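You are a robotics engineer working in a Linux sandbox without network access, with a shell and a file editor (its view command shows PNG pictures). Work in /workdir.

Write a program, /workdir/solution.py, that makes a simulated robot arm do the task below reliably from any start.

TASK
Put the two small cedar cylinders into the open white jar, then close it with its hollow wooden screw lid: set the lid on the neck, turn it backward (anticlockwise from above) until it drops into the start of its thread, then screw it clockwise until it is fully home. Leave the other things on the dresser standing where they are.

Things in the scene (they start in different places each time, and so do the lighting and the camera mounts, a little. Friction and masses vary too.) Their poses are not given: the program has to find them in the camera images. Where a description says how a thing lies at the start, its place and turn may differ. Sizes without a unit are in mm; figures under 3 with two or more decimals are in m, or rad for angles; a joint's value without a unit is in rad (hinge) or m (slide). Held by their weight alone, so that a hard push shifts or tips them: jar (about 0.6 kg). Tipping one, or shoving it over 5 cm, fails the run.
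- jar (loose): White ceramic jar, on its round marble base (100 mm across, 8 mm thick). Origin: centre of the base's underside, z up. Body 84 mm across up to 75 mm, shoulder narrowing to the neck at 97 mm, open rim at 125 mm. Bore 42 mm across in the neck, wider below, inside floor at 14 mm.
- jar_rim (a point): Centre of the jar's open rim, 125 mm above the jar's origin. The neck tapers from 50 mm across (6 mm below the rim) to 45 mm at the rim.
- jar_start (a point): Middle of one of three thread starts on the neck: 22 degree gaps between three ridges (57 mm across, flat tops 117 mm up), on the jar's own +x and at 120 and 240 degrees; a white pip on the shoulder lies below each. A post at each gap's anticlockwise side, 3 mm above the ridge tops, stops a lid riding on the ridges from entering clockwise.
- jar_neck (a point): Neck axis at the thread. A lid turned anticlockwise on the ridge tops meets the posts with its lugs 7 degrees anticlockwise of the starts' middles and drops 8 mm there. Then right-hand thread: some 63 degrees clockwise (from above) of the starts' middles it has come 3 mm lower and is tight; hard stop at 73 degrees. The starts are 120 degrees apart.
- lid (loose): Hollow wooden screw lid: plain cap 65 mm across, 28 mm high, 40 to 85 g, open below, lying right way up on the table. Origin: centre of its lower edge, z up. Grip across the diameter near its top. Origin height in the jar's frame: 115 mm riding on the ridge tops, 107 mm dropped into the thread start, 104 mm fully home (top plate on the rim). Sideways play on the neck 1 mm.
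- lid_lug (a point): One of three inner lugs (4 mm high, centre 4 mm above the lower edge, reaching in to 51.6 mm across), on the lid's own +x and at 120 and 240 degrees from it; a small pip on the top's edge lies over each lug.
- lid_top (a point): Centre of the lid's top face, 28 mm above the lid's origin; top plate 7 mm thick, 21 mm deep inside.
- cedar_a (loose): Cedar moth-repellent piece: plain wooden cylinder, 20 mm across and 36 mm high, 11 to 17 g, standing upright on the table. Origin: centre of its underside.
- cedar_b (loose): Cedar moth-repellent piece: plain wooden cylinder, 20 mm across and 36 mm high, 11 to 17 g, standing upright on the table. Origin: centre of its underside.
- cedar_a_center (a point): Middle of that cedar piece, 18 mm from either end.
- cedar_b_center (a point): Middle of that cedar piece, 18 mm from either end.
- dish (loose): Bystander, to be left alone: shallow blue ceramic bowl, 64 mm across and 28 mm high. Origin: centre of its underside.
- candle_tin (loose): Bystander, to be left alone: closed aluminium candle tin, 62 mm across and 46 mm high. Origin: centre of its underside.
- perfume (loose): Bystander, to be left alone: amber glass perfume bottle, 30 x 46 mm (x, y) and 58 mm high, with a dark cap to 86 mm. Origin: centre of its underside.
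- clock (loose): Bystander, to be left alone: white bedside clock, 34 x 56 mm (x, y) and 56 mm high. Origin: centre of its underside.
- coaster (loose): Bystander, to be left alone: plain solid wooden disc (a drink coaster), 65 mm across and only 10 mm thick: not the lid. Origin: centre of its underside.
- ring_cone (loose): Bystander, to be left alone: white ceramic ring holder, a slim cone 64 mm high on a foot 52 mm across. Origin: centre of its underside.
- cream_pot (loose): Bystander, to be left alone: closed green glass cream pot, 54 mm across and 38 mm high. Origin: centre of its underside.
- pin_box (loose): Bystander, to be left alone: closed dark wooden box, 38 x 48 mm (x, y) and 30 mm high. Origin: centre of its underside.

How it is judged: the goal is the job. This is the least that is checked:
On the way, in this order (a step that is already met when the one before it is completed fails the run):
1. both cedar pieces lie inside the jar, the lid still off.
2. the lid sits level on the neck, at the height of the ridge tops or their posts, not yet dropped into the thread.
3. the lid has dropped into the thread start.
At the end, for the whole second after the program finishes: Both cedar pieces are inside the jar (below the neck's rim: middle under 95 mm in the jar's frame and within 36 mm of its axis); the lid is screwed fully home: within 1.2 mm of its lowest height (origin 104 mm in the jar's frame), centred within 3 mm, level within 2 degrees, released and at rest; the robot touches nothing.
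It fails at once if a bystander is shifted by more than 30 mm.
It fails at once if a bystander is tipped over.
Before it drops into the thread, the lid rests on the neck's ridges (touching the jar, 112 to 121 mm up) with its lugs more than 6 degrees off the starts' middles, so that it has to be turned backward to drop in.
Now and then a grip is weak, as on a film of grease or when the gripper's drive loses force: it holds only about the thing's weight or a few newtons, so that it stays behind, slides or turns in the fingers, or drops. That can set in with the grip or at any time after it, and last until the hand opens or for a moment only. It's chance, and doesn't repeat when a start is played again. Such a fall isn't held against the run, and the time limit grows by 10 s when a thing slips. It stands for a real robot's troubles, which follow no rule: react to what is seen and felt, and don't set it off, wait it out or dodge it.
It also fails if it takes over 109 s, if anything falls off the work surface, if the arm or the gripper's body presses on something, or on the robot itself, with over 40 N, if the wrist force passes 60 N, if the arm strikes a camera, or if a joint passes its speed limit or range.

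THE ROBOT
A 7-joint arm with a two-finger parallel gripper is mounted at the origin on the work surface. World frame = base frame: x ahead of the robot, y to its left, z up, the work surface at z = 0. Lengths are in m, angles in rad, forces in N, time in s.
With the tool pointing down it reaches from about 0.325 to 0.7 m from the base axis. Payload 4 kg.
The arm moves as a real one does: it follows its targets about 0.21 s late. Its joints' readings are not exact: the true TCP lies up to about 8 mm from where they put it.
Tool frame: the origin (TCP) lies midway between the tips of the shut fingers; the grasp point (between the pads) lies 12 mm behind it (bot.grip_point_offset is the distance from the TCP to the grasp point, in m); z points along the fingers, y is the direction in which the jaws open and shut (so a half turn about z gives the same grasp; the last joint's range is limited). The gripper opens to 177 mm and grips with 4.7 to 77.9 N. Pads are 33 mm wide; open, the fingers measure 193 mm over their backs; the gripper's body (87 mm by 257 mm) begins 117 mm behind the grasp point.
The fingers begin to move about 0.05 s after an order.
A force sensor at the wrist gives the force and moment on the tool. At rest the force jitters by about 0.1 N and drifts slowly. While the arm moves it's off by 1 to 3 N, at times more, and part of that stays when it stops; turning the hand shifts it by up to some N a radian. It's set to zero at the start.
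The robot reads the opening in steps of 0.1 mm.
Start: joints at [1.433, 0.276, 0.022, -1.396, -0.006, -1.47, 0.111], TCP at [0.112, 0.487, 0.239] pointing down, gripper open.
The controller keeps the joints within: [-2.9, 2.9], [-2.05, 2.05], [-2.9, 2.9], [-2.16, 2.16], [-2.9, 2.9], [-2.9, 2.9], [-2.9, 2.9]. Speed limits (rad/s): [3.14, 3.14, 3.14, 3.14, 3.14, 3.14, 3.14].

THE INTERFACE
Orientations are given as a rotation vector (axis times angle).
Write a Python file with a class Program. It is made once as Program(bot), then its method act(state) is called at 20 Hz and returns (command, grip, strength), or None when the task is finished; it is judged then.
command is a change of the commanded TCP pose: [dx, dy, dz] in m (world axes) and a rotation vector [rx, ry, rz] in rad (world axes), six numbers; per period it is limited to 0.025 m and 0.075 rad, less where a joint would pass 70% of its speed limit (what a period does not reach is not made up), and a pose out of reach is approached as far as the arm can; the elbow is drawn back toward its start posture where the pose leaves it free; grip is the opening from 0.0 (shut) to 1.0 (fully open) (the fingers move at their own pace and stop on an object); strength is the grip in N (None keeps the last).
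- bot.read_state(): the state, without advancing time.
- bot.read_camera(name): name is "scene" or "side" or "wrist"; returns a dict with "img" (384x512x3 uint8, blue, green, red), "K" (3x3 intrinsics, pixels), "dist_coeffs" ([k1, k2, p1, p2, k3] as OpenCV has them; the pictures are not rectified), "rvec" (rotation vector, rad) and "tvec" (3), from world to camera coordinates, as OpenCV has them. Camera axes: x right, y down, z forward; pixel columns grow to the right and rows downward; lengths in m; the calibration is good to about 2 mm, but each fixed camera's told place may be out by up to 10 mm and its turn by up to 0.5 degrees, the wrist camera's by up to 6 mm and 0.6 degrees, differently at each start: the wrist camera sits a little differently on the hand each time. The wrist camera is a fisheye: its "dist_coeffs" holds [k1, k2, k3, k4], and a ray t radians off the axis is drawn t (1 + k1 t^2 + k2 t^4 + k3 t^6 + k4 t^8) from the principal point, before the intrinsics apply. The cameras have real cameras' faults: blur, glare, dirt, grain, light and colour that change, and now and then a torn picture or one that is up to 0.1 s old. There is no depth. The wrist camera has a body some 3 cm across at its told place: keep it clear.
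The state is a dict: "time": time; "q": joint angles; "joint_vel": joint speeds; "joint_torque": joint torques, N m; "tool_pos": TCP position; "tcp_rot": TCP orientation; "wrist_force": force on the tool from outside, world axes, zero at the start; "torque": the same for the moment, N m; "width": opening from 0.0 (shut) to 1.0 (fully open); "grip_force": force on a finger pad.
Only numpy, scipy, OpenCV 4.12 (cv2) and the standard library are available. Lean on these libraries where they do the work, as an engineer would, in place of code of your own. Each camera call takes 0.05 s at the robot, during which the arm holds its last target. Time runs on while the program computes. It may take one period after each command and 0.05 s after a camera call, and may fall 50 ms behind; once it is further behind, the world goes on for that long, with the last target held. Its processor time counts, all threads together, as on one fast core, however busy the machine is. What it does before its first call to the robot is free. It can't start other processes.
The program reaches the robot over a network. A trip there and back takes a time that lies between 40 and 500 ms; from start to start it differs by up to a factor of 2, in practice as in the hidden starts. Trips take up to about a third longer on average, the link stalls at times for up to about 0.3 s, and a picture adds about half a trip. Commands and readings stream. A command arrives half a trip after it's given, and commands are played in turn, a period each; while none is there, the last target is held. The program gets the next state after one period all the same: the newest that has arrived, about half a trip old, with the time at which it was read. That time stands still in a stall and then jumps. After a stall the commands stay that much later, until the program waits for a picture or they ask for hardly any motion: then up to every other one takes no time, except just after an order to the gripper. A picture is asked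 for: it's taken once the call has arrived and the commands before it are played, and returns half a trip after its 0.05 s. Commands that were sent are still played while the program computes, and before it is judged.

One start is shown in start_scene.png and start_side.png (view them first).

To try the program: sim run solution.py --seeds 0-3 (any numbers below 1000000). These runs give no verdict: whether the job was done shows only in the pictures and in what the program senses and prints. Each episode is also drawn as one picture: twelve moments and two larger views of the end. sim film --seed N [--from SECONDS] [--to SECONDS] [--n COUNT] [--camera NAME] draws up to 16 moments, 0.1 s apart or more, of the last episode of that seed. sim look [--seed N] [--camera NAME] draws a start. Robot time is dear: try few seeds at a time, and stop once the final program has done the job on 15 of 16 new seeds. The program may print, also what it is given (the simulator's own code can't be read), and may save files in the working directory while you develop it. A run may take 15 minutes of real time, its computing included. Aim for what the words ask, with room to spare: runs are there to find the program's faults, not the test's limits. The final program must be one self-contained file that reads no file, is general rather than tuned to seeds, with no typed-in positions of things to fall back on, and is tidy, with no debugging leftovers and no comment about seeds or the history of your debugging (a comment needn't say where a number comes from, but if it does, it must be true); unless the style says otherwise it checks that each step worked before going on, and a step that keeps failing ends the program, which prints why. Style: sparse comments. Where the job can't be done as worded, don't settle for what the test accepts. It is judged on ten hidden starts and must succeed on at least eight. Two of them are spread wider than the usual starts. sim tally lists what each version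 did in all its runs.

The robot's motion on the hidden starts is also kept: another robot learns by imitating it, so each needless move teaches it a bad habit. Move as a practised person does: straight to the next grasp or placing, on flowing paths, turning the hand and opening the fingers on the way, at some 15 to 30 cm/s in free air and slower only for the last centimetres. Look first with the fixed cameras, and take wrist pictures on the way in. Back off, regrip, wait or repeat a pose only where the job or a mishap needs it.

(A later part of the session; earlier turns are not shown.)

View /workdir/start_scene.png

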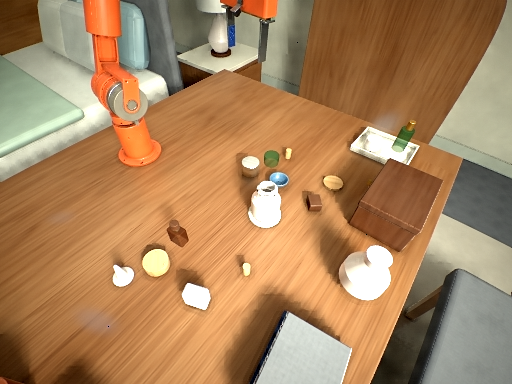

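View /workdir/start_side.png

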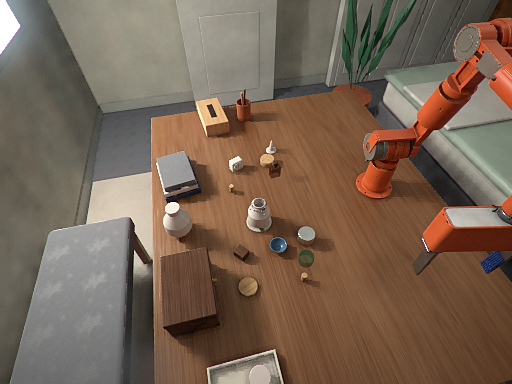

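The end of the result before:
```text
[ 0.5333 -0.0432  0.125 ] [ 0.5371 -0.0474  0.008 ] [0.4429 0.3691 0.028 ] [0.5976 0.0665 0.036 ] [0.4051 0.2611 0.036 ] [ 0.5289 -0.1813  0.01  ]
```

```bash
mkdir -p /workdir/dev/runs; cd /workdir; cat > dev/probe2.py <<'E'
import numpy as np, pickle
from scipy.spatial.transform import Rotation as R
def rot(yaw): return R.from_euler('z',yaw)*R.from_euler('x',np.pi)
class Program:
    def __init__(s, bot):
        s.bot=bot; s.rec={'pics':[],'st':[]}; s.g=s.run(); s.grip=1.0; s.f=20
    def act(s, st):
        s.st=st
        if not s.rec['st']: s.p=st['tool_pos'].copy(); s.R=R.from_rotvec(st['tcp_rot']); s.yaw=1.348
        s.rec['st'].append(dict(st,cmd=s.p.copy(),yaw=s.yaw,grip=s.grip))
        c=next(s.g,None)
        if c is None:
            pickle.dump(s.rec,open('/workdir/dev/runs/p2.pkl','wb')); return None
        return c,s.grip,s.f
    def step(s,p,yaw):
        r=rot(yaw); c=np.r_[p-s.p,(r*s.R.inv()).as_rotvec()]; s.p=np.array(p); s.R=r; s.yaw=yaw; return c
    def move(s,p,yaw,T):
        p0,y0=s.p.copy(),s.yaw; n=int(T*20)
        for i in range(1,n+1):
            u=i/n; u=u**3*(10-15*u+6*u*u)
            yield s.step(p0+(np.array(p)-p0)*u,y0+(yaw-y0)*u)
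    def wait(s,n):
        for i in range(n): yield s.step(s.p,s.yaw)
    def pic(s,c='wrist'):
        s.rec['pics'].append((c,s.bot.read_camera(c),s.bot.read_state()))
    def run(s):
        s.pic(); s.grip=0.5
        yield from s.move([.443,.369,.12],.7,2); s.pic();s.pic()
        yield from s.move([.443,.369,.06],.7,.7); s.pic();s.pic()
        yield from s.move([.443,.369,.2],.7,1); s.grip=.25
        yield from s.move([.598,.066,.2],.0,1.8); s.pic()
        yield from s.move([.598,.066,.09],.0,1); s.pic();s.pic()
        yield from s.move([.598,.066,.18],.0,1)
        yield from s.move([.535,-.045,.18],.0,1); s.pic();s.pic()
        yield from s.move([.535,-.045,.145],.0,.6); s.pic();s.pic()
        yield from s.move([.535,-.045,.145],1.,1.4); s.pic();s.pic()
        s.grip=0
        yield from s.move([.535,-.045,.18],1,.5)
        yield from s.move([.38,.05,.15],0,1.4)
        yield from s.move([.38,.05,.02],0,1)
        yield from s.wait(10); s.pic()
        f0=s.st['wrist_force'][2]
        while s.st['wrist_force'][2]-f0<6 and s.p[2]>-.015: yield s.step(s.p-[0,0,.0002],0)
        yield from s.wait(15); s.pic()
        yield from s.move(s.p+[0.002,0,0],0,.3)
        yield from s.wait(10)
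        yield from s.move([.38,.05,.02],0,.5)
        yield from s.wait(10)
E
sim run dev/probe2.py --seeds 15; cat > dev/d.py <<'E'
import pickle,numpy as np,cv2
from scipy.spatial.transform import Rotation as R
np.set_printoptions(precision=4,suppress=True,linewidth=200)
r=pickle.load(open('dev/runs/p2.pkl','rb'))
for i,s in enumerate(r['st']):
    if i<50 and i%2==0 or i>len(r['st'])-110 and i%2==0 or i%12==0: print(i,round(s['time'],3),s['cmd'],(s['tool_pos']-s['cmd'])*1000,s['wrist_force'].round(1),s['torque'].round(3),round(s['width'],3))
P=[p['img'] for c,p,s in r['pics']]
print(len(P))
for c,p,s in r['pics']:
    Rm=R.from_rotvec(p['rvec']).as_matrix(); print(s['time'],-Rm.T@p['tvec'],s['tool_pos'])
cv2.imwrite('dev/o.png',np.vstack([np.hstack([cv2.resize(P[i][130:290,170:370],None,fx=2.5,fy=2.5,interpolation=cv2.INTER_CUBIC) for i in row]) for row in ((1,2,4),(5,7,9),(11,13,14))]))
cv2.imwrite('dev/o2.png',np.vstack([np.hstack([P[i] for i in row]) for row in ((2,5),(7,11))]))
E
python3 dev/d.py
```

```text
seed 15: ran (30.52 s)
  peaks (forces smoothed over 0.04 s; joint_speed as a share of its limit): {'wrist_N': 44.38, 'joint_speed': 0.51}
seed 15 drawn, picture: /workdir/pics/film_21_15.png
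1 run
0 0.0 [0.1094 0.4887 0.2362] [0. 0. 0.] [0. 0. 0.] [-0.003 -0.003 -0.   ] 1.0
2 0.375 [0.1098 0.4886 0.2361] [-0.3757  0.1814  0.1843] [ 0.1  0.1 -0.1] [-0.002 -0.007 -0.003] 1.0
4 0.475 [0.1122 0.4877 0.2352] [-2.8443  1.0739  1.0412] [ 0.1 -0.  -0.1] [-0.005  0.004  0.   ] 1.0
6 0.567 [0.1182 0.4855 0.2331] [-8.8785  3.2446  3.1453] [ 0.  -0.1 -0.2] [-0.002 -0.001 -0.003] 0.987
8 0.675 [0.1287 0.4818 0.2295] [-19.0462   6.9592   6.8164] [0.  0.2 0. ] [-0.003  0.023  0.003] 0.887
10 0.758 [0.1439 0.4763 0.2242] [-33.0602  12.7236  12.8064] [-0.3 -0.1  0.5] [0.011 0.008 0.012] 0.795
12 0.875 [0.1638 0.4692 0.2172] [-49.6584  18.742   19.6836] [-0.2 -0.1 -0.1] [0.019 0.058 0.011] 0.664
14 0.975 [0.1878 0.4606 0.2089] [-66.767   24.5537  26.1901] [-0.3  0.5 -0.3] [0.009 0.063 0.002] 0.551
16 1.075 [0.2153 0.4507 0.1993] [-82.9377  30.2796  32.4622] [-0.6  0.1  0.3] [0.023 0.037 0.012] 0.506
18 1.167 [0.2451 0.44   0.1889] [-99.5103  36.1167  38.9922] [-0.5  1.3 -0.1] [0.017 0.06  0.006] 0.501
20 1.267 [0.2762 0.4289 0.1781] [-111.7899   40.6223   44.52  ] [-0.8 -0.1  0.4] [0.006 0.041 0.017] 0.5
22 1.375 [0.3073 0.4177 0.1673] [-118.0386   43.0816   46.7057] [-0.6  0.5 -0.5] [ 0.011  0.045 -0.   ] 0.5
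24 1.475 [0.3371 0.407  0.1569] [-121.4861   44.5963   47.9626] [-0.9  0.1  0.3] [ 0.029  0.036 -0.   ] 0.5
26 1.575 [0.3645 0.3972 0.1473] [-120.1339   44.3188   47.5451] [ 1.5 -2.   1.4] [0.023 0.02  0.01 ] 0.5
28 1.658 [0.3886 0.3885 0.1389] [-119.1598   43.8609   46.9888] [1.2 0.  0.1] [ 0.057 -0.018 -0.001] 0.5
30 1.775 [0.4085 0.3814 0.132 ] [-105.1304   35.6922   39.9359] [1.2 0.  0.2] [-0.006  0.003  0.002] 0.5
32 1.867 [0.4237 0.3759 0.1267] [-93.85    30.722   35.8027] [ 0.1 -0.  -0.4] [ 0.025 -0.015 -0.001] 0.5
34 1.975 [0.4341 0.3722 0.1231] [-73.9383  23.1509  29.1612] [-0.6 -1.2  0.7] [ 0.026 -0.009 -0.013] 0.5
36 2.075 [0.4401 0.37   0.121 ] [-54.5882  16.076   22.8631] [-0.4  0.8  0.7] [ 0.001 -0.033 -0.012] 0.5
38 2.175 [0.4426 0.3691 0.1201] [-36.8406   9.6072  16.5962] [-0.1 -0.5 -0.5] [ 0.011 -0.038 -0.018] 0.5
40 2.275 [0.443 0.369 0.12 ] [-21.1513   3.1801  11.3264] [ 0.6 -1.9 -1. ] [-0.01  -0.035 -0.013] 0.5
42 3.108 [0.443  0.369  0.1186] [ 2.8781 -1.3264  3.7394] [ 0.7 -0.8  0.4] [ 0.024  0.017 -0.029] 0.5
44 3.2 [0.443  0.369  0.1113] [ 2.9466 -1.3867 11.0047] [ 0.7 -0.7  0.4] [ 0.024  0.011 -0.025] 0.5
46 3.3 [0.443  0.369  0.0979] [ 3.0064 -1.429  24.3985] [ 0.7 -0.7  0.2] [ 0.018  0.024 -0.018] 0.5
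48 3.4 [0.443  0.369  0.0821] [ 3.3276 -1.162  40.1444] [ 0.6 -0.7  0.3] [ 0.014  0.02  -0.022] 0.5
60 4.725 [0.443  0.369  0.0828] [  3.0978  -1.4542 -20.4546] [ 0.3 -0.7  0.3] [ 0.019  0.008 -0.008] 0.5
72 5.325 [0.443  0.369  0.1988] [  2.7332  -1.7381 -76.072 ] [ 0.7 -0.9  0.7] [ 0.019  0.012 -0.017] 0.5
84 5.925 [0.4639 0.3281 0.2   ] [-17.8556  38.6854   0.2367] [ 0.7 -1.3  0.1] [ 0.047  0.019 -0.029] 0.304
96 6.525 [0.5517 0.1564 0.2   ] [-62.0381 128.589    2.9078] [ 1.1  0.3 -0.1] [ 0.066  0.029 -0.023] 0.25
108 7.133 [0.5978 0.0665 0.2   ] [-46.8563  98.2286   2.9771] [0.6 0.  0.2] [ 0.125  0.036 -0.041] 0.25
120 8.342 [0.598 0.066 0.145] [ 3.7983 -1.1019 56.1523] [ 0.4 -1.7  1. ] [ 0.043 -0.002 -0.053] 0.25
132 9.667 [0.598  0.066  0.0908] [ 3.1504 -1.4826  1.7098] [ 0.5 -1.8  0.1] [ 0.04   0.004 -0.053] 0.25
144 10.267 [0.598  0.066  0.1653] [  0.2117  -2.0356 -63.127 ] [-0.3 -2.2 -0. ] [ 0.043  0.018 -0.051] 0.25
156 10.875 [0.5877 0.0479 0.18  ] [13.3264 16.5521 -2.7891] [ 1.  -1.7  0.6] [ 0.042  0.005 -0.049] 0.25
168 11.483 [ 0.5355 -0.044   0.18  ] [37.9092 57.8613  3.3525] [ 0.5 -2.   0.1] [ 0.051  0.008 -0.057] 0.25
180 12.817 [ 0.535  -0.045   0.1462] [ 3.0195 -2.3706 34.1779] [ 1.1 -1.5  0.3] [ 0.04   0.016 -0.058] 0.25
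192 14.183 [ 0.535 -0.045  0.145] [ 2.9866 -1.4787  1.926 ] [ 0.7 -2.   0.1] [ 0.049 -0.001 -0.056] 0.25
204 14.783 [ 0.535 -0.045  0.145] [ 2.6311 -1.4829 -0.5186] [ 0.9 -1.6  0. ] [ 0.037  0.016 -0.048] 0.25
216 16.125 [ 0.535  -0.045   0.1689] [  3.0716  -1.5687 -21.7008] [ 0.3 -0.3  0.2] [ 0.013  0.019 -0.009] 0.231
228 16.725 [ 0.5126 -0.0313  0.1757] [ 25.4561 -15.2677   4.3504] [ 0.7 -0.5  0.6] [ 0.027  0.007 -0.016] 0.003
240 17.317 [0.4024 0.0363 0.1543] [ 85.0222 -49.4158  19.6113] [-0.8 -2.2  0.4] [ 0.031 -0.007 -0.03 ] 0.003
252 17.925 [0.38   0.05   0.1425] [11.3559 -4.01   13.6604] [ 0.1 -1.3  0.4] [ 0.07   0.061 -0.063] 0.003
264 18.517 [0.38   0.05   0.0275] [ 4.3295 -1.1699 88.9304] [ 1.5 -2.4 -0.5] [ 0.037  0.01  -0.047] 0.003
276 19.117 [0.38 0.05 0.02] [ 3.5411 -1.6396  5.8477] [ 0.5 -1.2 -0.2] [ 0.037  0.01  -0.048] 0.003
288 20.1 [0.38  0.05  0.018] [ 2.9086 -1.545   3.8463] [ 0.8 -1.2  0.3] [ 0.036  0.016 -0.049] 0.003
300 20.7 [0.38   0.05   0.0156] [ 3.4921 -1.3784  4.2013] [ 0.6 -1.9  0.6] [ 0.052  0.    -0.058] 0.003
312 21.308 [0.38   0.05   0.0132] [ 3.0937 -1.4971  3.9969] [ 0.9 -1.9  0.6] [ 0.05   0.003 -0.065] 0.003
324 21.875 [0.38   0.05   0.0108] [ 3.0767 -1.4889  4.1255] [ 0.7 -1.5  0.4] [ 0.036  0.002 -0.053] 0.003
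336 22.5 [0.38   0.05   0.0084] [ 3.0747 -1.5011  4.0587] [ 1.  -1.6  0.7] [ 0.051 -0.005 -0.055] 0.003
348 23.1 [0.38  0.05  0.006] [ 3.0768 -1.4959  4.0597] [ 0.6 -1.6  0.6] [ 0.042  0.001 -0.054] 0.003
350 23.192 [0.38   0.05   0.0056] [ 3.0781 -1.5018  4.0949] [ 1.  -1.5  0.4] [ 0.047  0.003 -0.05 ] 0.003
352 23.308 [0.38   0.05   0.0052] [ 3.0767 -1.4994  4.0277] [ 0.6 -1.6  0.4] [ 0.048 -0.003 -0.049] 0.003
354 23.408 [0.38   0.05   0.0048] [ 3.0816 -1.4981  4.0268] [ 0.6 -1.4  0.3] [ 0.039  0.008 -0.046] 0.003
356 23.5 [0.38   0.05   0.0044] [ 3.0719 -1.4982  4.059 ] [ 0.7 -1.6  0.2] [ 0.036  0.006 -0.052] 0.003
358 23.6 [0.38  0.05  0.004] [ 3.077  -1.4993  4.0649] [ 0.7 -1.9  0.3] [ 0.042 -0.006 -0.051] 0.003
360 23.7 [0.38   0.05   0.0036] [ 3.0828 -1.4963  4.0639] [ 0.9 -2.   0.3] [ 0.047  0.015 -0.055] 0.003
362 23.8 [0.38   0.05   0.0032] [ 3.0811 -1.4965  4.064 ] [ 0.8 -1.6  0.2] [ 0.04   0.019 -0.056] 0.003
364 23.908 [0.38   0.05   0.0028] [ 3.0726 -1.5046  4.0282] [ 0.9 -1.6  0.1] [ 0.041  0.021 -0.062] 0.003
366 24.008 [0.38   0.05   0.0024] [ 3.0761 -1.5029  4.0315] [ 0.7 -1.6  0.2] [ 0.041  0.014 -0.057] 0.003
368 24.108 [0.38  0.05  0.002] [ 3.0791 -1.4988  4.0284] [ 0.9 -1.7  0.3] [ 0.04   0.016 -0.051] 0.003
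370 24.208 [0.38   0.05   0.0016] [ 3.0796 -1.4964  4.0306] [ 0.7 -1.8  0.4] [ 0.04   0.004 -0.048] 0.003
372 24.308 [0.38   0.05   0.0012] [ 3.0733 -1.4928  4.0276] [ 0.6 -1.4  0.3] [ 0.035  0.003 -0.045] 0.003
374 24.4 [0.38   0.05   0.0008] [ 3.0731 -1.4996  4.0618] [ 0.3 -1.4  0.6] [ 0.036 -0.005 -0.037] 0.003
376 24.508 [0.38   0.05   0.0004] [ 3.087  -1.4975  4.031 ] [ 0.6 -1.5  0.1] [ 0.036 -0.001 -0.053] 0.003
378 24.608 [0.38 0.05 0.  ] [ 3.0791 -1.4972  4.033 ] [ 0.6 -1.8  0.1] [ 0.035  0.005 -0.049] 0.003
380 24.708 [ 0.38    0.05   -0.0004] [ 3.0876 -1.4991  4.0305] [ 0.8 -1.5  0.3] [ 0.037  0.01  -0.044] 0.003
382 24.808 [ 0.38    0.05   -0.0008] [ 3.0786 -1.5022  4.0279] [ 1.  -1.7  0.1] [ 0.034  0.009 -0.052] 0.003
384 24.892 [ 0.38    0.05   -0.0012] [ 3.0719 -1.495   4.0921] [ 1.  -1.6  0. ] [ 0.028  0.015 -0.058] 0.003
386 25.008 [ 0.38    0.05   -0.0016] [ 3.0769 -1.5042  4.0307] [ 1.1 -1.7  0.2] [ 0.043  0.012 -0.062] 0.003
388 25.108 [ 0.38   0.05  -0.002] [ 3.0672 -1.5084  4.0223] [ 1.1 -1.7  0.2] [ 0.041  0.016 -0.055] 0.003
390 25.208 [ 0.38    0.05   -0.0024] [ 3.0743 -1.5035  4.0271] [ 1.2 -1.5  0.4] [ 0.032  0.018 -0.063] 0.003
392 25.308 [ 0.38    0.05   -0.0028] [ 3.0746 -1.5018  4.0273] [ 0.9 -1.6  0.2] [ 0.042  0.016 -0.046] 0.003
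394 25.408 [ 0.38    0.05   -0.0032] [ 3.0777 -1.4982  4.0317] [ 0.7 -1.5  0.3] [ 0.031  0.018 -0.054] 0.003
396 25.5 [ 0.38    0.05   -0.0036] [ 3.0852 -1.5015  4.0643] [ 0.9 -1.7  0.6] [ 0.046  0.006 -0.06 ] 0.003
398 25.608 [ 0.38   0.05  -0.004] [ 3.0808 -1.5046  4.0309] [ 0.9 -1.8  0.3] [ 0.046  0.01  -0.055] 0.003
400 25.7 [ 0.38    0.05   -0.0044] [ 3.0833 -1.4947  4.065 ] [ 0.6 -1.7  0.2] [ 0.049  0.008 -0.051] 0.003
402 25.8 [ 0.38    0.05   -0.0048] [ 3.0652 -1.4963  4.0596] [ 0.8 -1.7  0.5] [ 0.044  0.012 -0.052] 0.003
404 25.908 [ 0.38    0.05   -0.0052] [ 3.0765 -1.4992  4.1506] [ 0.2 -1.4  3.3] [ 0.096  0.125 -0.055] 0.003
406 25.958 [ 0.38    0.05   -0.0056] [ 3.0832 -1.4974  4.5186] [-0.5 -1.4  6. ] [ 0.099  0.342 -0.047] 0.003
408 26.108 [ 0.38    0.05   -0.0058] [ 3.0869 -1.4913  4.649 ] [-1.7 -1.6 13. ] [ 0.038  0.764 -0.053] 0.003
410 26.208 [ 0.38    0.05   -0.0058] [ 3.0782 -1.4865  4.6161] [-2.8 -1.5 17.3] [ 0.069  1.022 -0.06 ] 0.003
412 26.308 [ 0.38    0.05   -0.0058] [ 3.0719 -1.4983  4.5795] [-3.5 -1.3 21.4] [ 0.109  1.278 -0.064] 0.003
414 26.4 [ 0.38    0.05   -0.0058] [ 3.0702 -1.4896  4.5507] [-4.6 -1.  25. ] [ 0.147  1.497 -0.062] 0.003
416 26.508 [ 0.38    0.05   -0.0058] [ 3.0761 -1.4923  4.5443] [-4.9 -1.1 27. ] [ 0.176  1.629 -0.067] 0.003
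418 26.608 [ 0.38    0.05   -0.0058] [ 3.0825 -1.4926  4.5457] [-5.1 -1.1 27.7] [ 0.18   1.666 -0.064] 0.003
420 26.708 [ 0.38    0.05   -0.0058] [ 3.0796 -1.494   4.5378] [-5.1 -1.  28.1] [ 0.179  1.679 -0.066] 0.003
422 26.808 [ 0.38    0.05   -0.0058] [ 3.086  -1.4943  4.537 ] [-5.  -1.  28.1] [ 0.188  1.677 -0.069] 0.003
424 27.3 [ 0.3804  0.05   -0.0058] [ 2.664  -1.4969  4.5363] [-5.  -1.  28.6] [ 0.189  1.657 -0.059] 0.003
426 27.4 [ 0.3816  0.05   -0.0058] [ 1.4971 -1.4913  4.5353] [-4.8 -1.  28.6] [ 0.192  1.66  -0.066] 0.003
428 27.492 [ 0.382   0.05   -0.0058] [ 1.0774 -1.4895  4.5328] [-5.  -0.9 28.5] [ 0.192  1.655 -0.07 ] 0.003
430 27.6 [ 0.382   0.05   -0.0058] [ 1.0746 -1.4899  4.5211] [-5.3 -0.9 30.6] [ 0.233  1.755 -0.064] 0.003
432 27.692 [ 0.382   0.05   -0.0058] [ 1.0688 -1.4962  4.4825] [-6.4 -0.4 36.2] [ 0.303  2.045 -0.078] 0.003
434 27.692 [ 0.382   0.05   -0.0058] [ 1.0688 -1.4962  4.4825] [-6.4 -0.4 36.2] [ 0.303  2.045 -0.078] 0.003
436 27.9 [ 0.382   0.05   -0.0058] [ 1.0967 -1.4958  4.4527] [-10.3  -0.6  42.8] [ 0.287  3.017 -0.102] 0.003
438 28.0 [ 0.382   0.05   -0.0058] [ 1.0978 -1.4854  4.4496] [-10.4  -0.5  43.1] [ 0.293  3.065 -0.105] 0.003
440 28.1 [ 0.3819  0.05   -0.0043] [ 1.2023 -1.4897  2.9514] [-10.6  -0.5  43.3] [ 0.296  3.107 -0.101] 0.003
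442 28.2 [0.3814 0.05   0.0024] [ 1.7317 -1.4956 -3.7422] [-10.7  -0.2  43.3] [ 0.394  3.124 -0.09 ] 0.003
444 28.3 [0.3806 0.05   0.0118] [  2.4706  -1.4958 -13.157 ] [-10.7  -0.2  43.1] [ 0.39   3.116 -0.093] 0.003
446 28.4 [0.3801 0.05   0.0185] [  2.9766  -1.4966 -19.8343] [-9.1 -0.5 38.8] [ 0.311  2.707 -0.092] 0.003
448 28.492 [0.38 0.05 0.02] [  3.0852  -1.4767 -21.1302] [-1.  -1.8  9.6] [ 0.029  0.579 -0.065] 0.003
450 28.6 [0.38 0.05 0.02] [  2.3806  -1.6056 -17.5012] [ 0.4 -1.2  0. ] [ 0.035  0.011 -0.05 ] 0.003
452 28.692 [0.38 0.05 0.02] [  2.1169  -2.0544 -10.4827] [ 0.  -1.4  1.2] [ 0.023  0.009 -0.041] 0.003
454 28.8 [0.38 0.05 0.02] [ 2.744  -1.8115 -3.5555] [ 0.5 -1.8  0.3] [ 0.038  0.006 -0.05 ] 0.003
456 28.892 [0.38 0.05 0.02] [ 2.8348 -1.6505 -0.4973] [ 0.7 -1.8  0.3] [ 0.041  0.013 -0.058] 0.003
458 29.0 [0.38 0.05 0.02] [ 2.846  -1.5669  1.1067] [ 0.6 -1.9 -0.2] [ 0.036  0.021 -0.055] 0.003
16
0.275 [0.1464 0.5535 0.4586] [0.1094 0.4887 0.2362]
2.65 [0.5078 0.3973 0.3473] [0.4441 0.3679 0.1229]
3.0 [0.5125 0.3969 0.3453] [0.4457 0.3678 0.1224]
4.075 [0.5133 0.3969 0.2966] [0.4461 0.3676 0.0655]
4.4333 [0.5132 0.3967 0.2859] [0.4462 0.3676 0.0626]
7.8417 [0.6679 0.0507 0.4253] [0.6001 0.0666 0.2024]
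9.2167 [0.6713 0.0438 0.3259] [0.6012 0.0645 0.0953]
9.5833 [0.6712 0.0436 0.3159] [0.6012 0.0645 0.0926]
11.9583 [ 0.614  -0.0584  0.4061] [ 0.5396 -0.0442  0.1827]
12.3167 [ 0.6084 -0.0666  0.4052] [ 0.5382 -0.046   0.1823]
13.3083 [ 0.6076 -0.0675  0.3801] [ 0.538  -0.0464  0.15  ]
13.6833 [ 0.6081 -0.0674  0.3707] [ 0.5381 -0.0465  0.1475]
15.4583 [ 0.5963 -0.0015  0.3671] [ 0.5377 -0.0465  0.1452]
15.8167 [0.5937 0.001  0.3694] [ 0.538  -0.0466  0.147 ]
19.6083 [0.4531 0.0276 0.2455] [0.383  0.0485 0.0224]
27.1833 [0.4531 0.0278 0.2216] [ 0.3831  0.0485 -0.0013]
```

View /workdir/dev/o.png

View /workdir/dev/o2.png

View /workdir/pics/film_21_15.png

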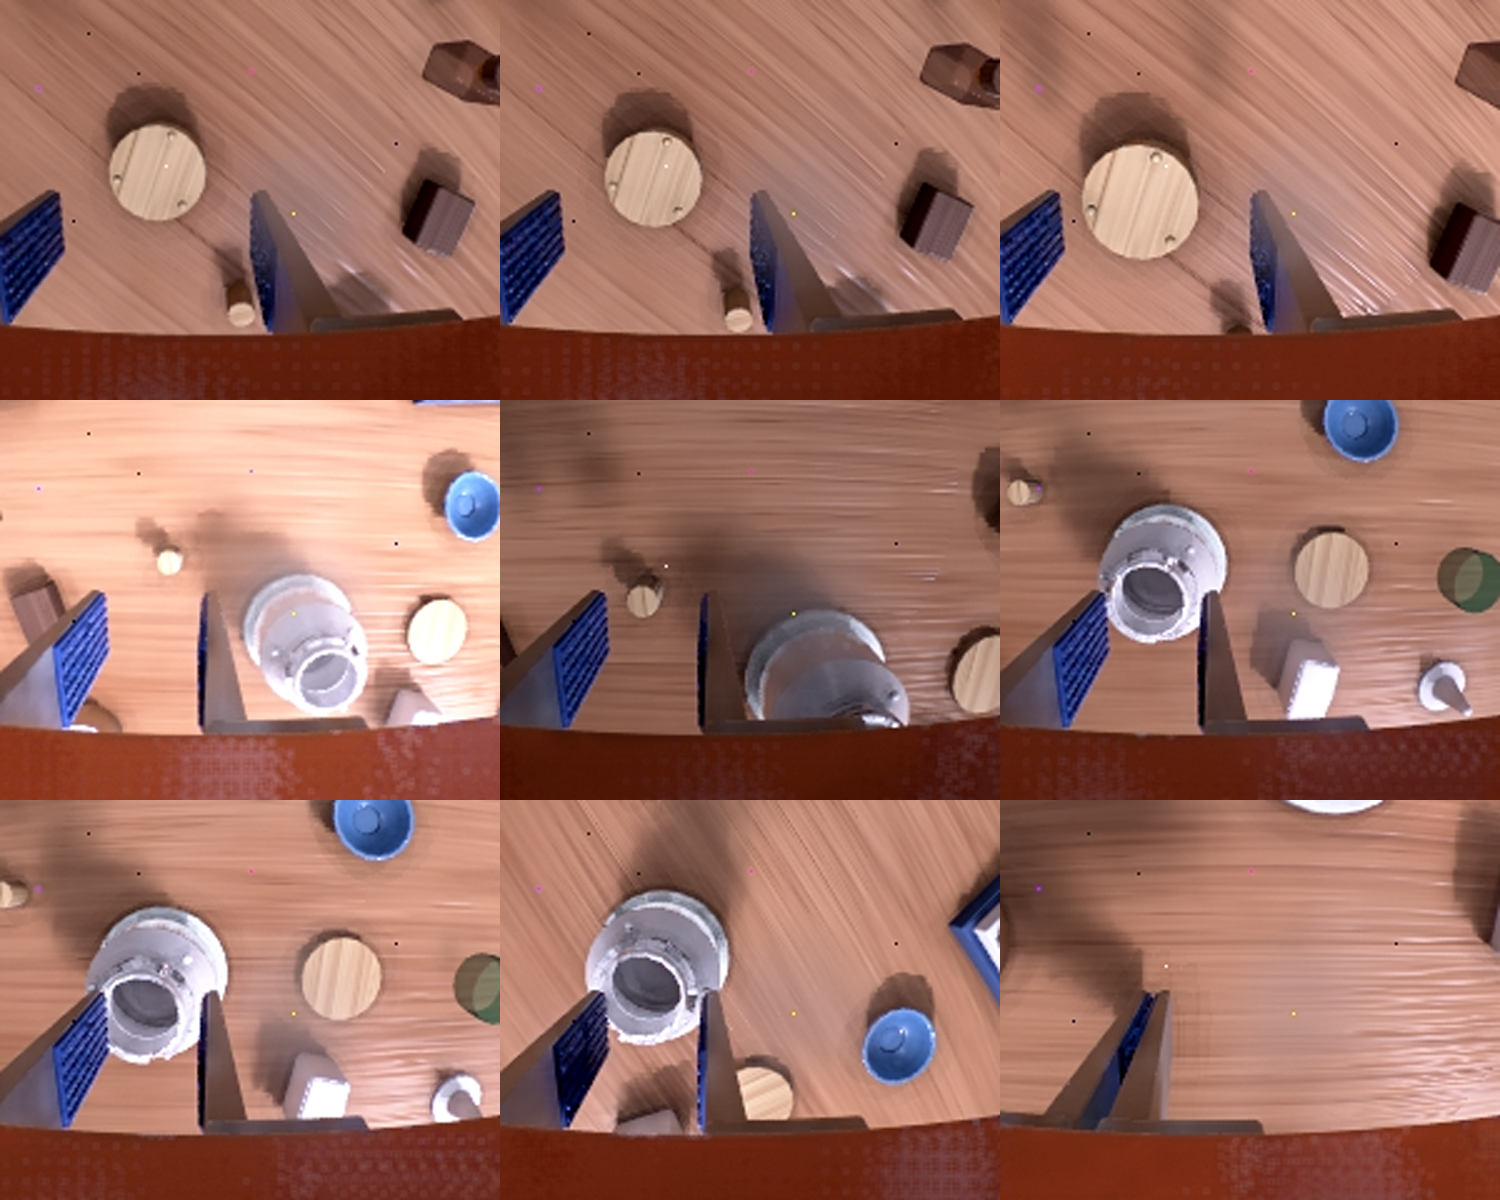

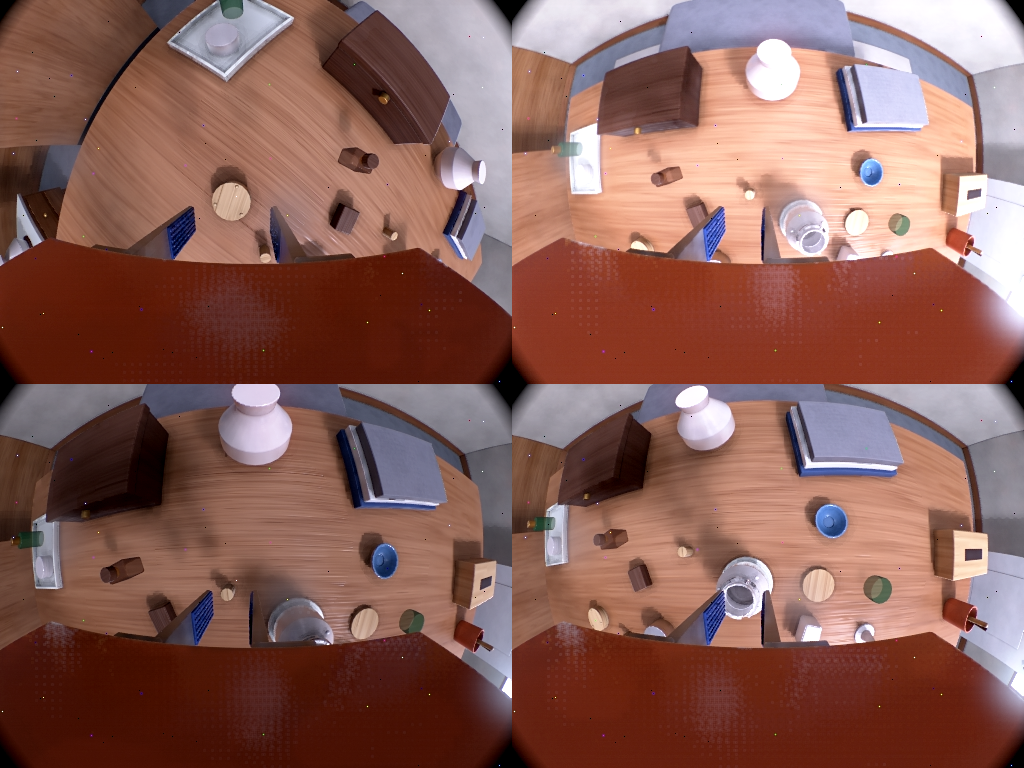

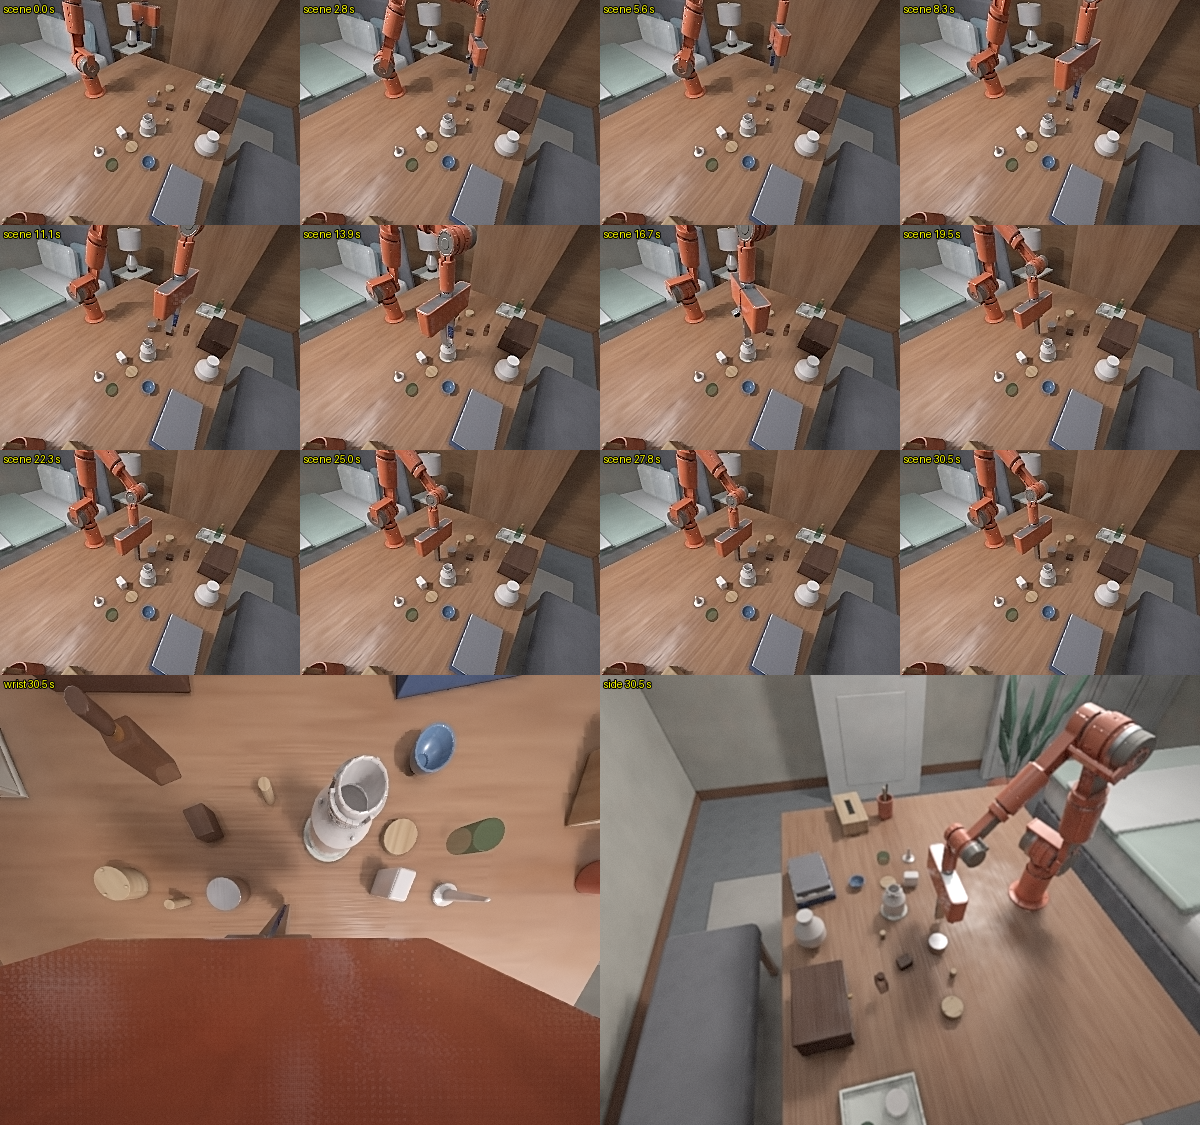

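```bash
cd /workdir; cat > dev/e.py <<'E'
import pickle,numpy as np,cv2
from scipy.spatial.transform import Rotation as R
r=pickle.load(open('dev/runs/p2.pkl','rb'))
def plan(p,c,z,res,n):
    g=(np.arange(n)-(n-1)/2)*res
    X,Y=np.meshgrid(c[0]+g,c[1]-g);P=np.stack([X,Y,np.full_like(X,z)],-1).reshape(1,-1,3)
    uv=cv2.fisheye.projectPoints(P,p['rvec'],p['tvec'],p['K'],p['dist_coeffs'])[0].reshape(n,n,2).astype(np.float32)
    return cv2.remap(p['img'],uv,None,cv2.INTER_CUBIC)
I=[plan(r['pics'][i][1],(.537,-.046),.115,.00035,380) for i in (5,8,9,10,11,12,13,14)]
L=[plan(r['pics'][i][1],(.443,.369),.028,.00035,380) for i in (1,2,3,4)]
cv2.imwrite('dev/o.png',np.vstack([np.hstack(I[:4]),np.hstack(I[4:]),np.hstack(L)]))
E
python3 dev/e.py
```

View /workdir/dev/o.png

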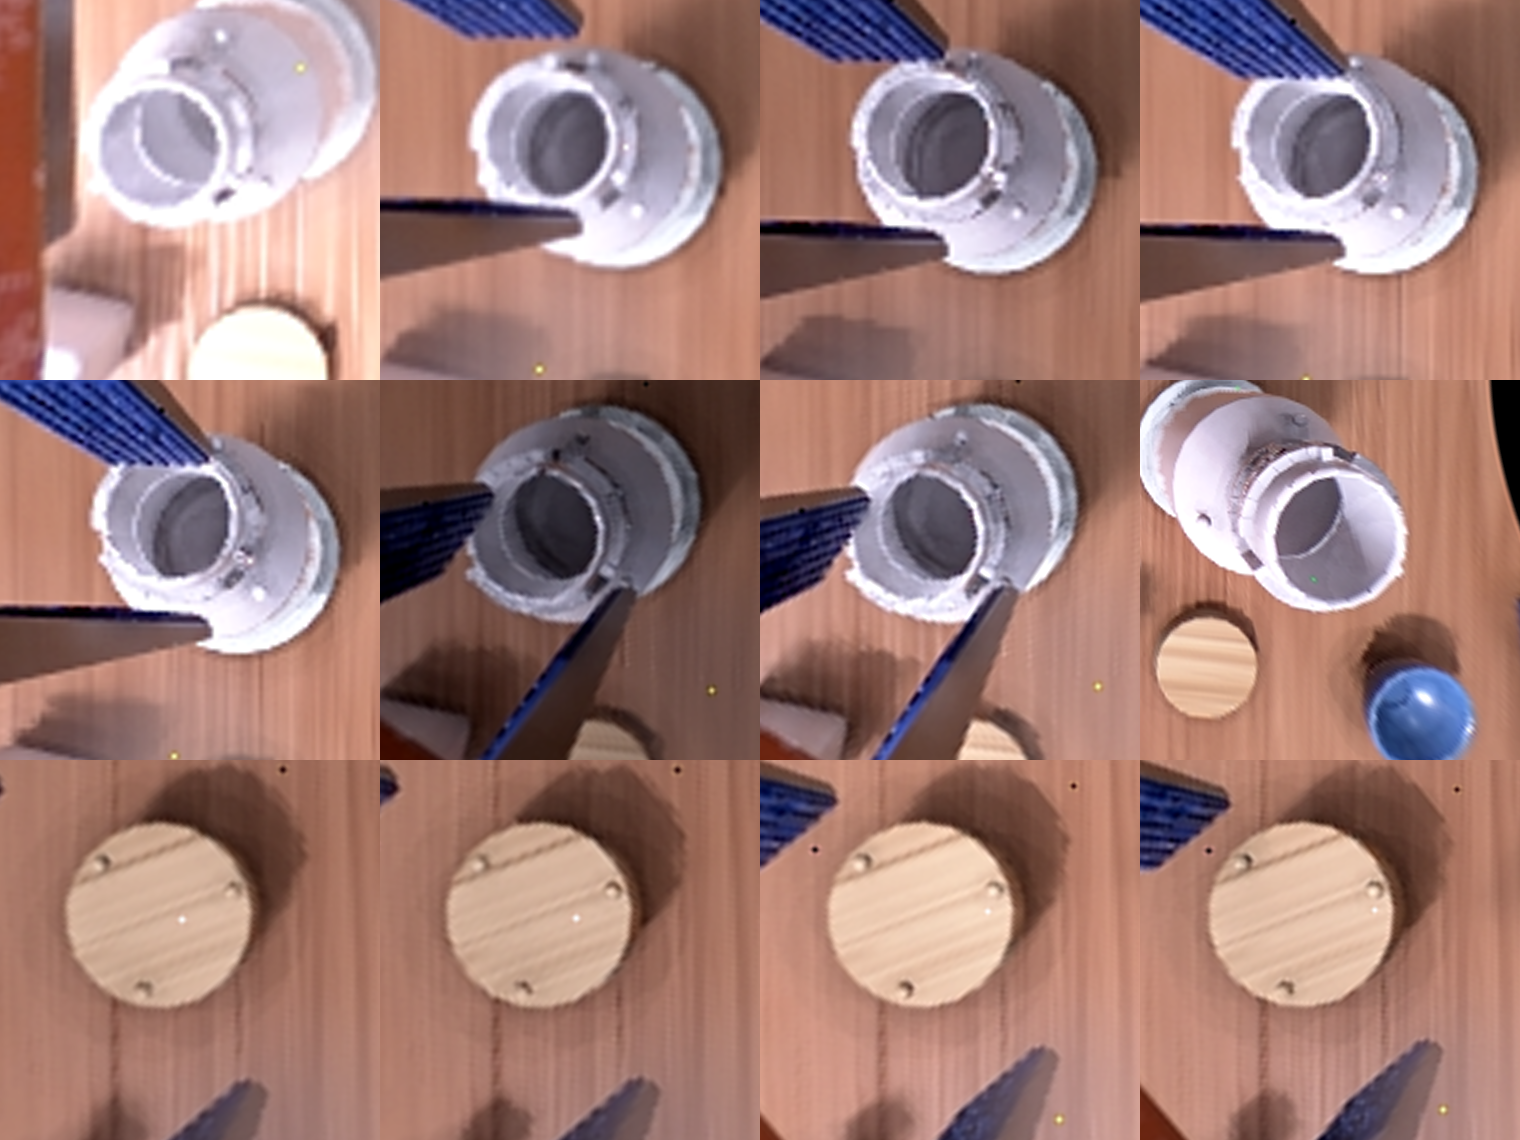

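```bash
cd /workdir; cat > dev/f.py <<'E'
import pickle,glob,numpy as np,cv2
F=sorted(glob.glob('dev/data/s*.pkl'))
def top(p,z=0.0,res=0.002):
    xs=np.arange(0.28,0.76,res); ys=np.arange(-0.42,0.42,res)
    X,Y=np.meshgrid(xs,ys[::-1])
    P=np.stack([X,Y,np.full_like(X,z)],-1).reshape(-1,3)
    uv=cv2.projectPoints(P,p['rvec'],p['tvec'],p['K'],p['dist_coeffs'])[0].reshape(*X.shape,2).astype(np.float32)
    return cv2.remap(p['img'],uv,None,cv2.INTER_LINEAR)
rows=[]
for row in (((0,0),(14,0)),((5,1),(7,1)),((10,0),(17,1))):
  o=[]
  for i,c in row:
    im=top(pickle.load(open(F[i],'rb'))['pics'][c][1],0.036)
    bg=cv2.medianBlur(im,61)
    D=np.log(cv2.GaussianBlur(im.astype(np.float32),(0,0),1.2)+12)-np.log(bg.astype(np.float32)+12)
    g=lambda a:cv2.cvtColor(np.clip(128+a,0,255).astype(np.uint8),8)
    o+=[im,g((D[...,1]-D[...,2])*500),g((D[...,1]-D[...,0])*500)]
  rows.append(np.hstack(o))
cv2.imwrite('dev/o.png',np.vstack(rows))
E
python3 dev/f.py
```

View /workdir/dev/o.png

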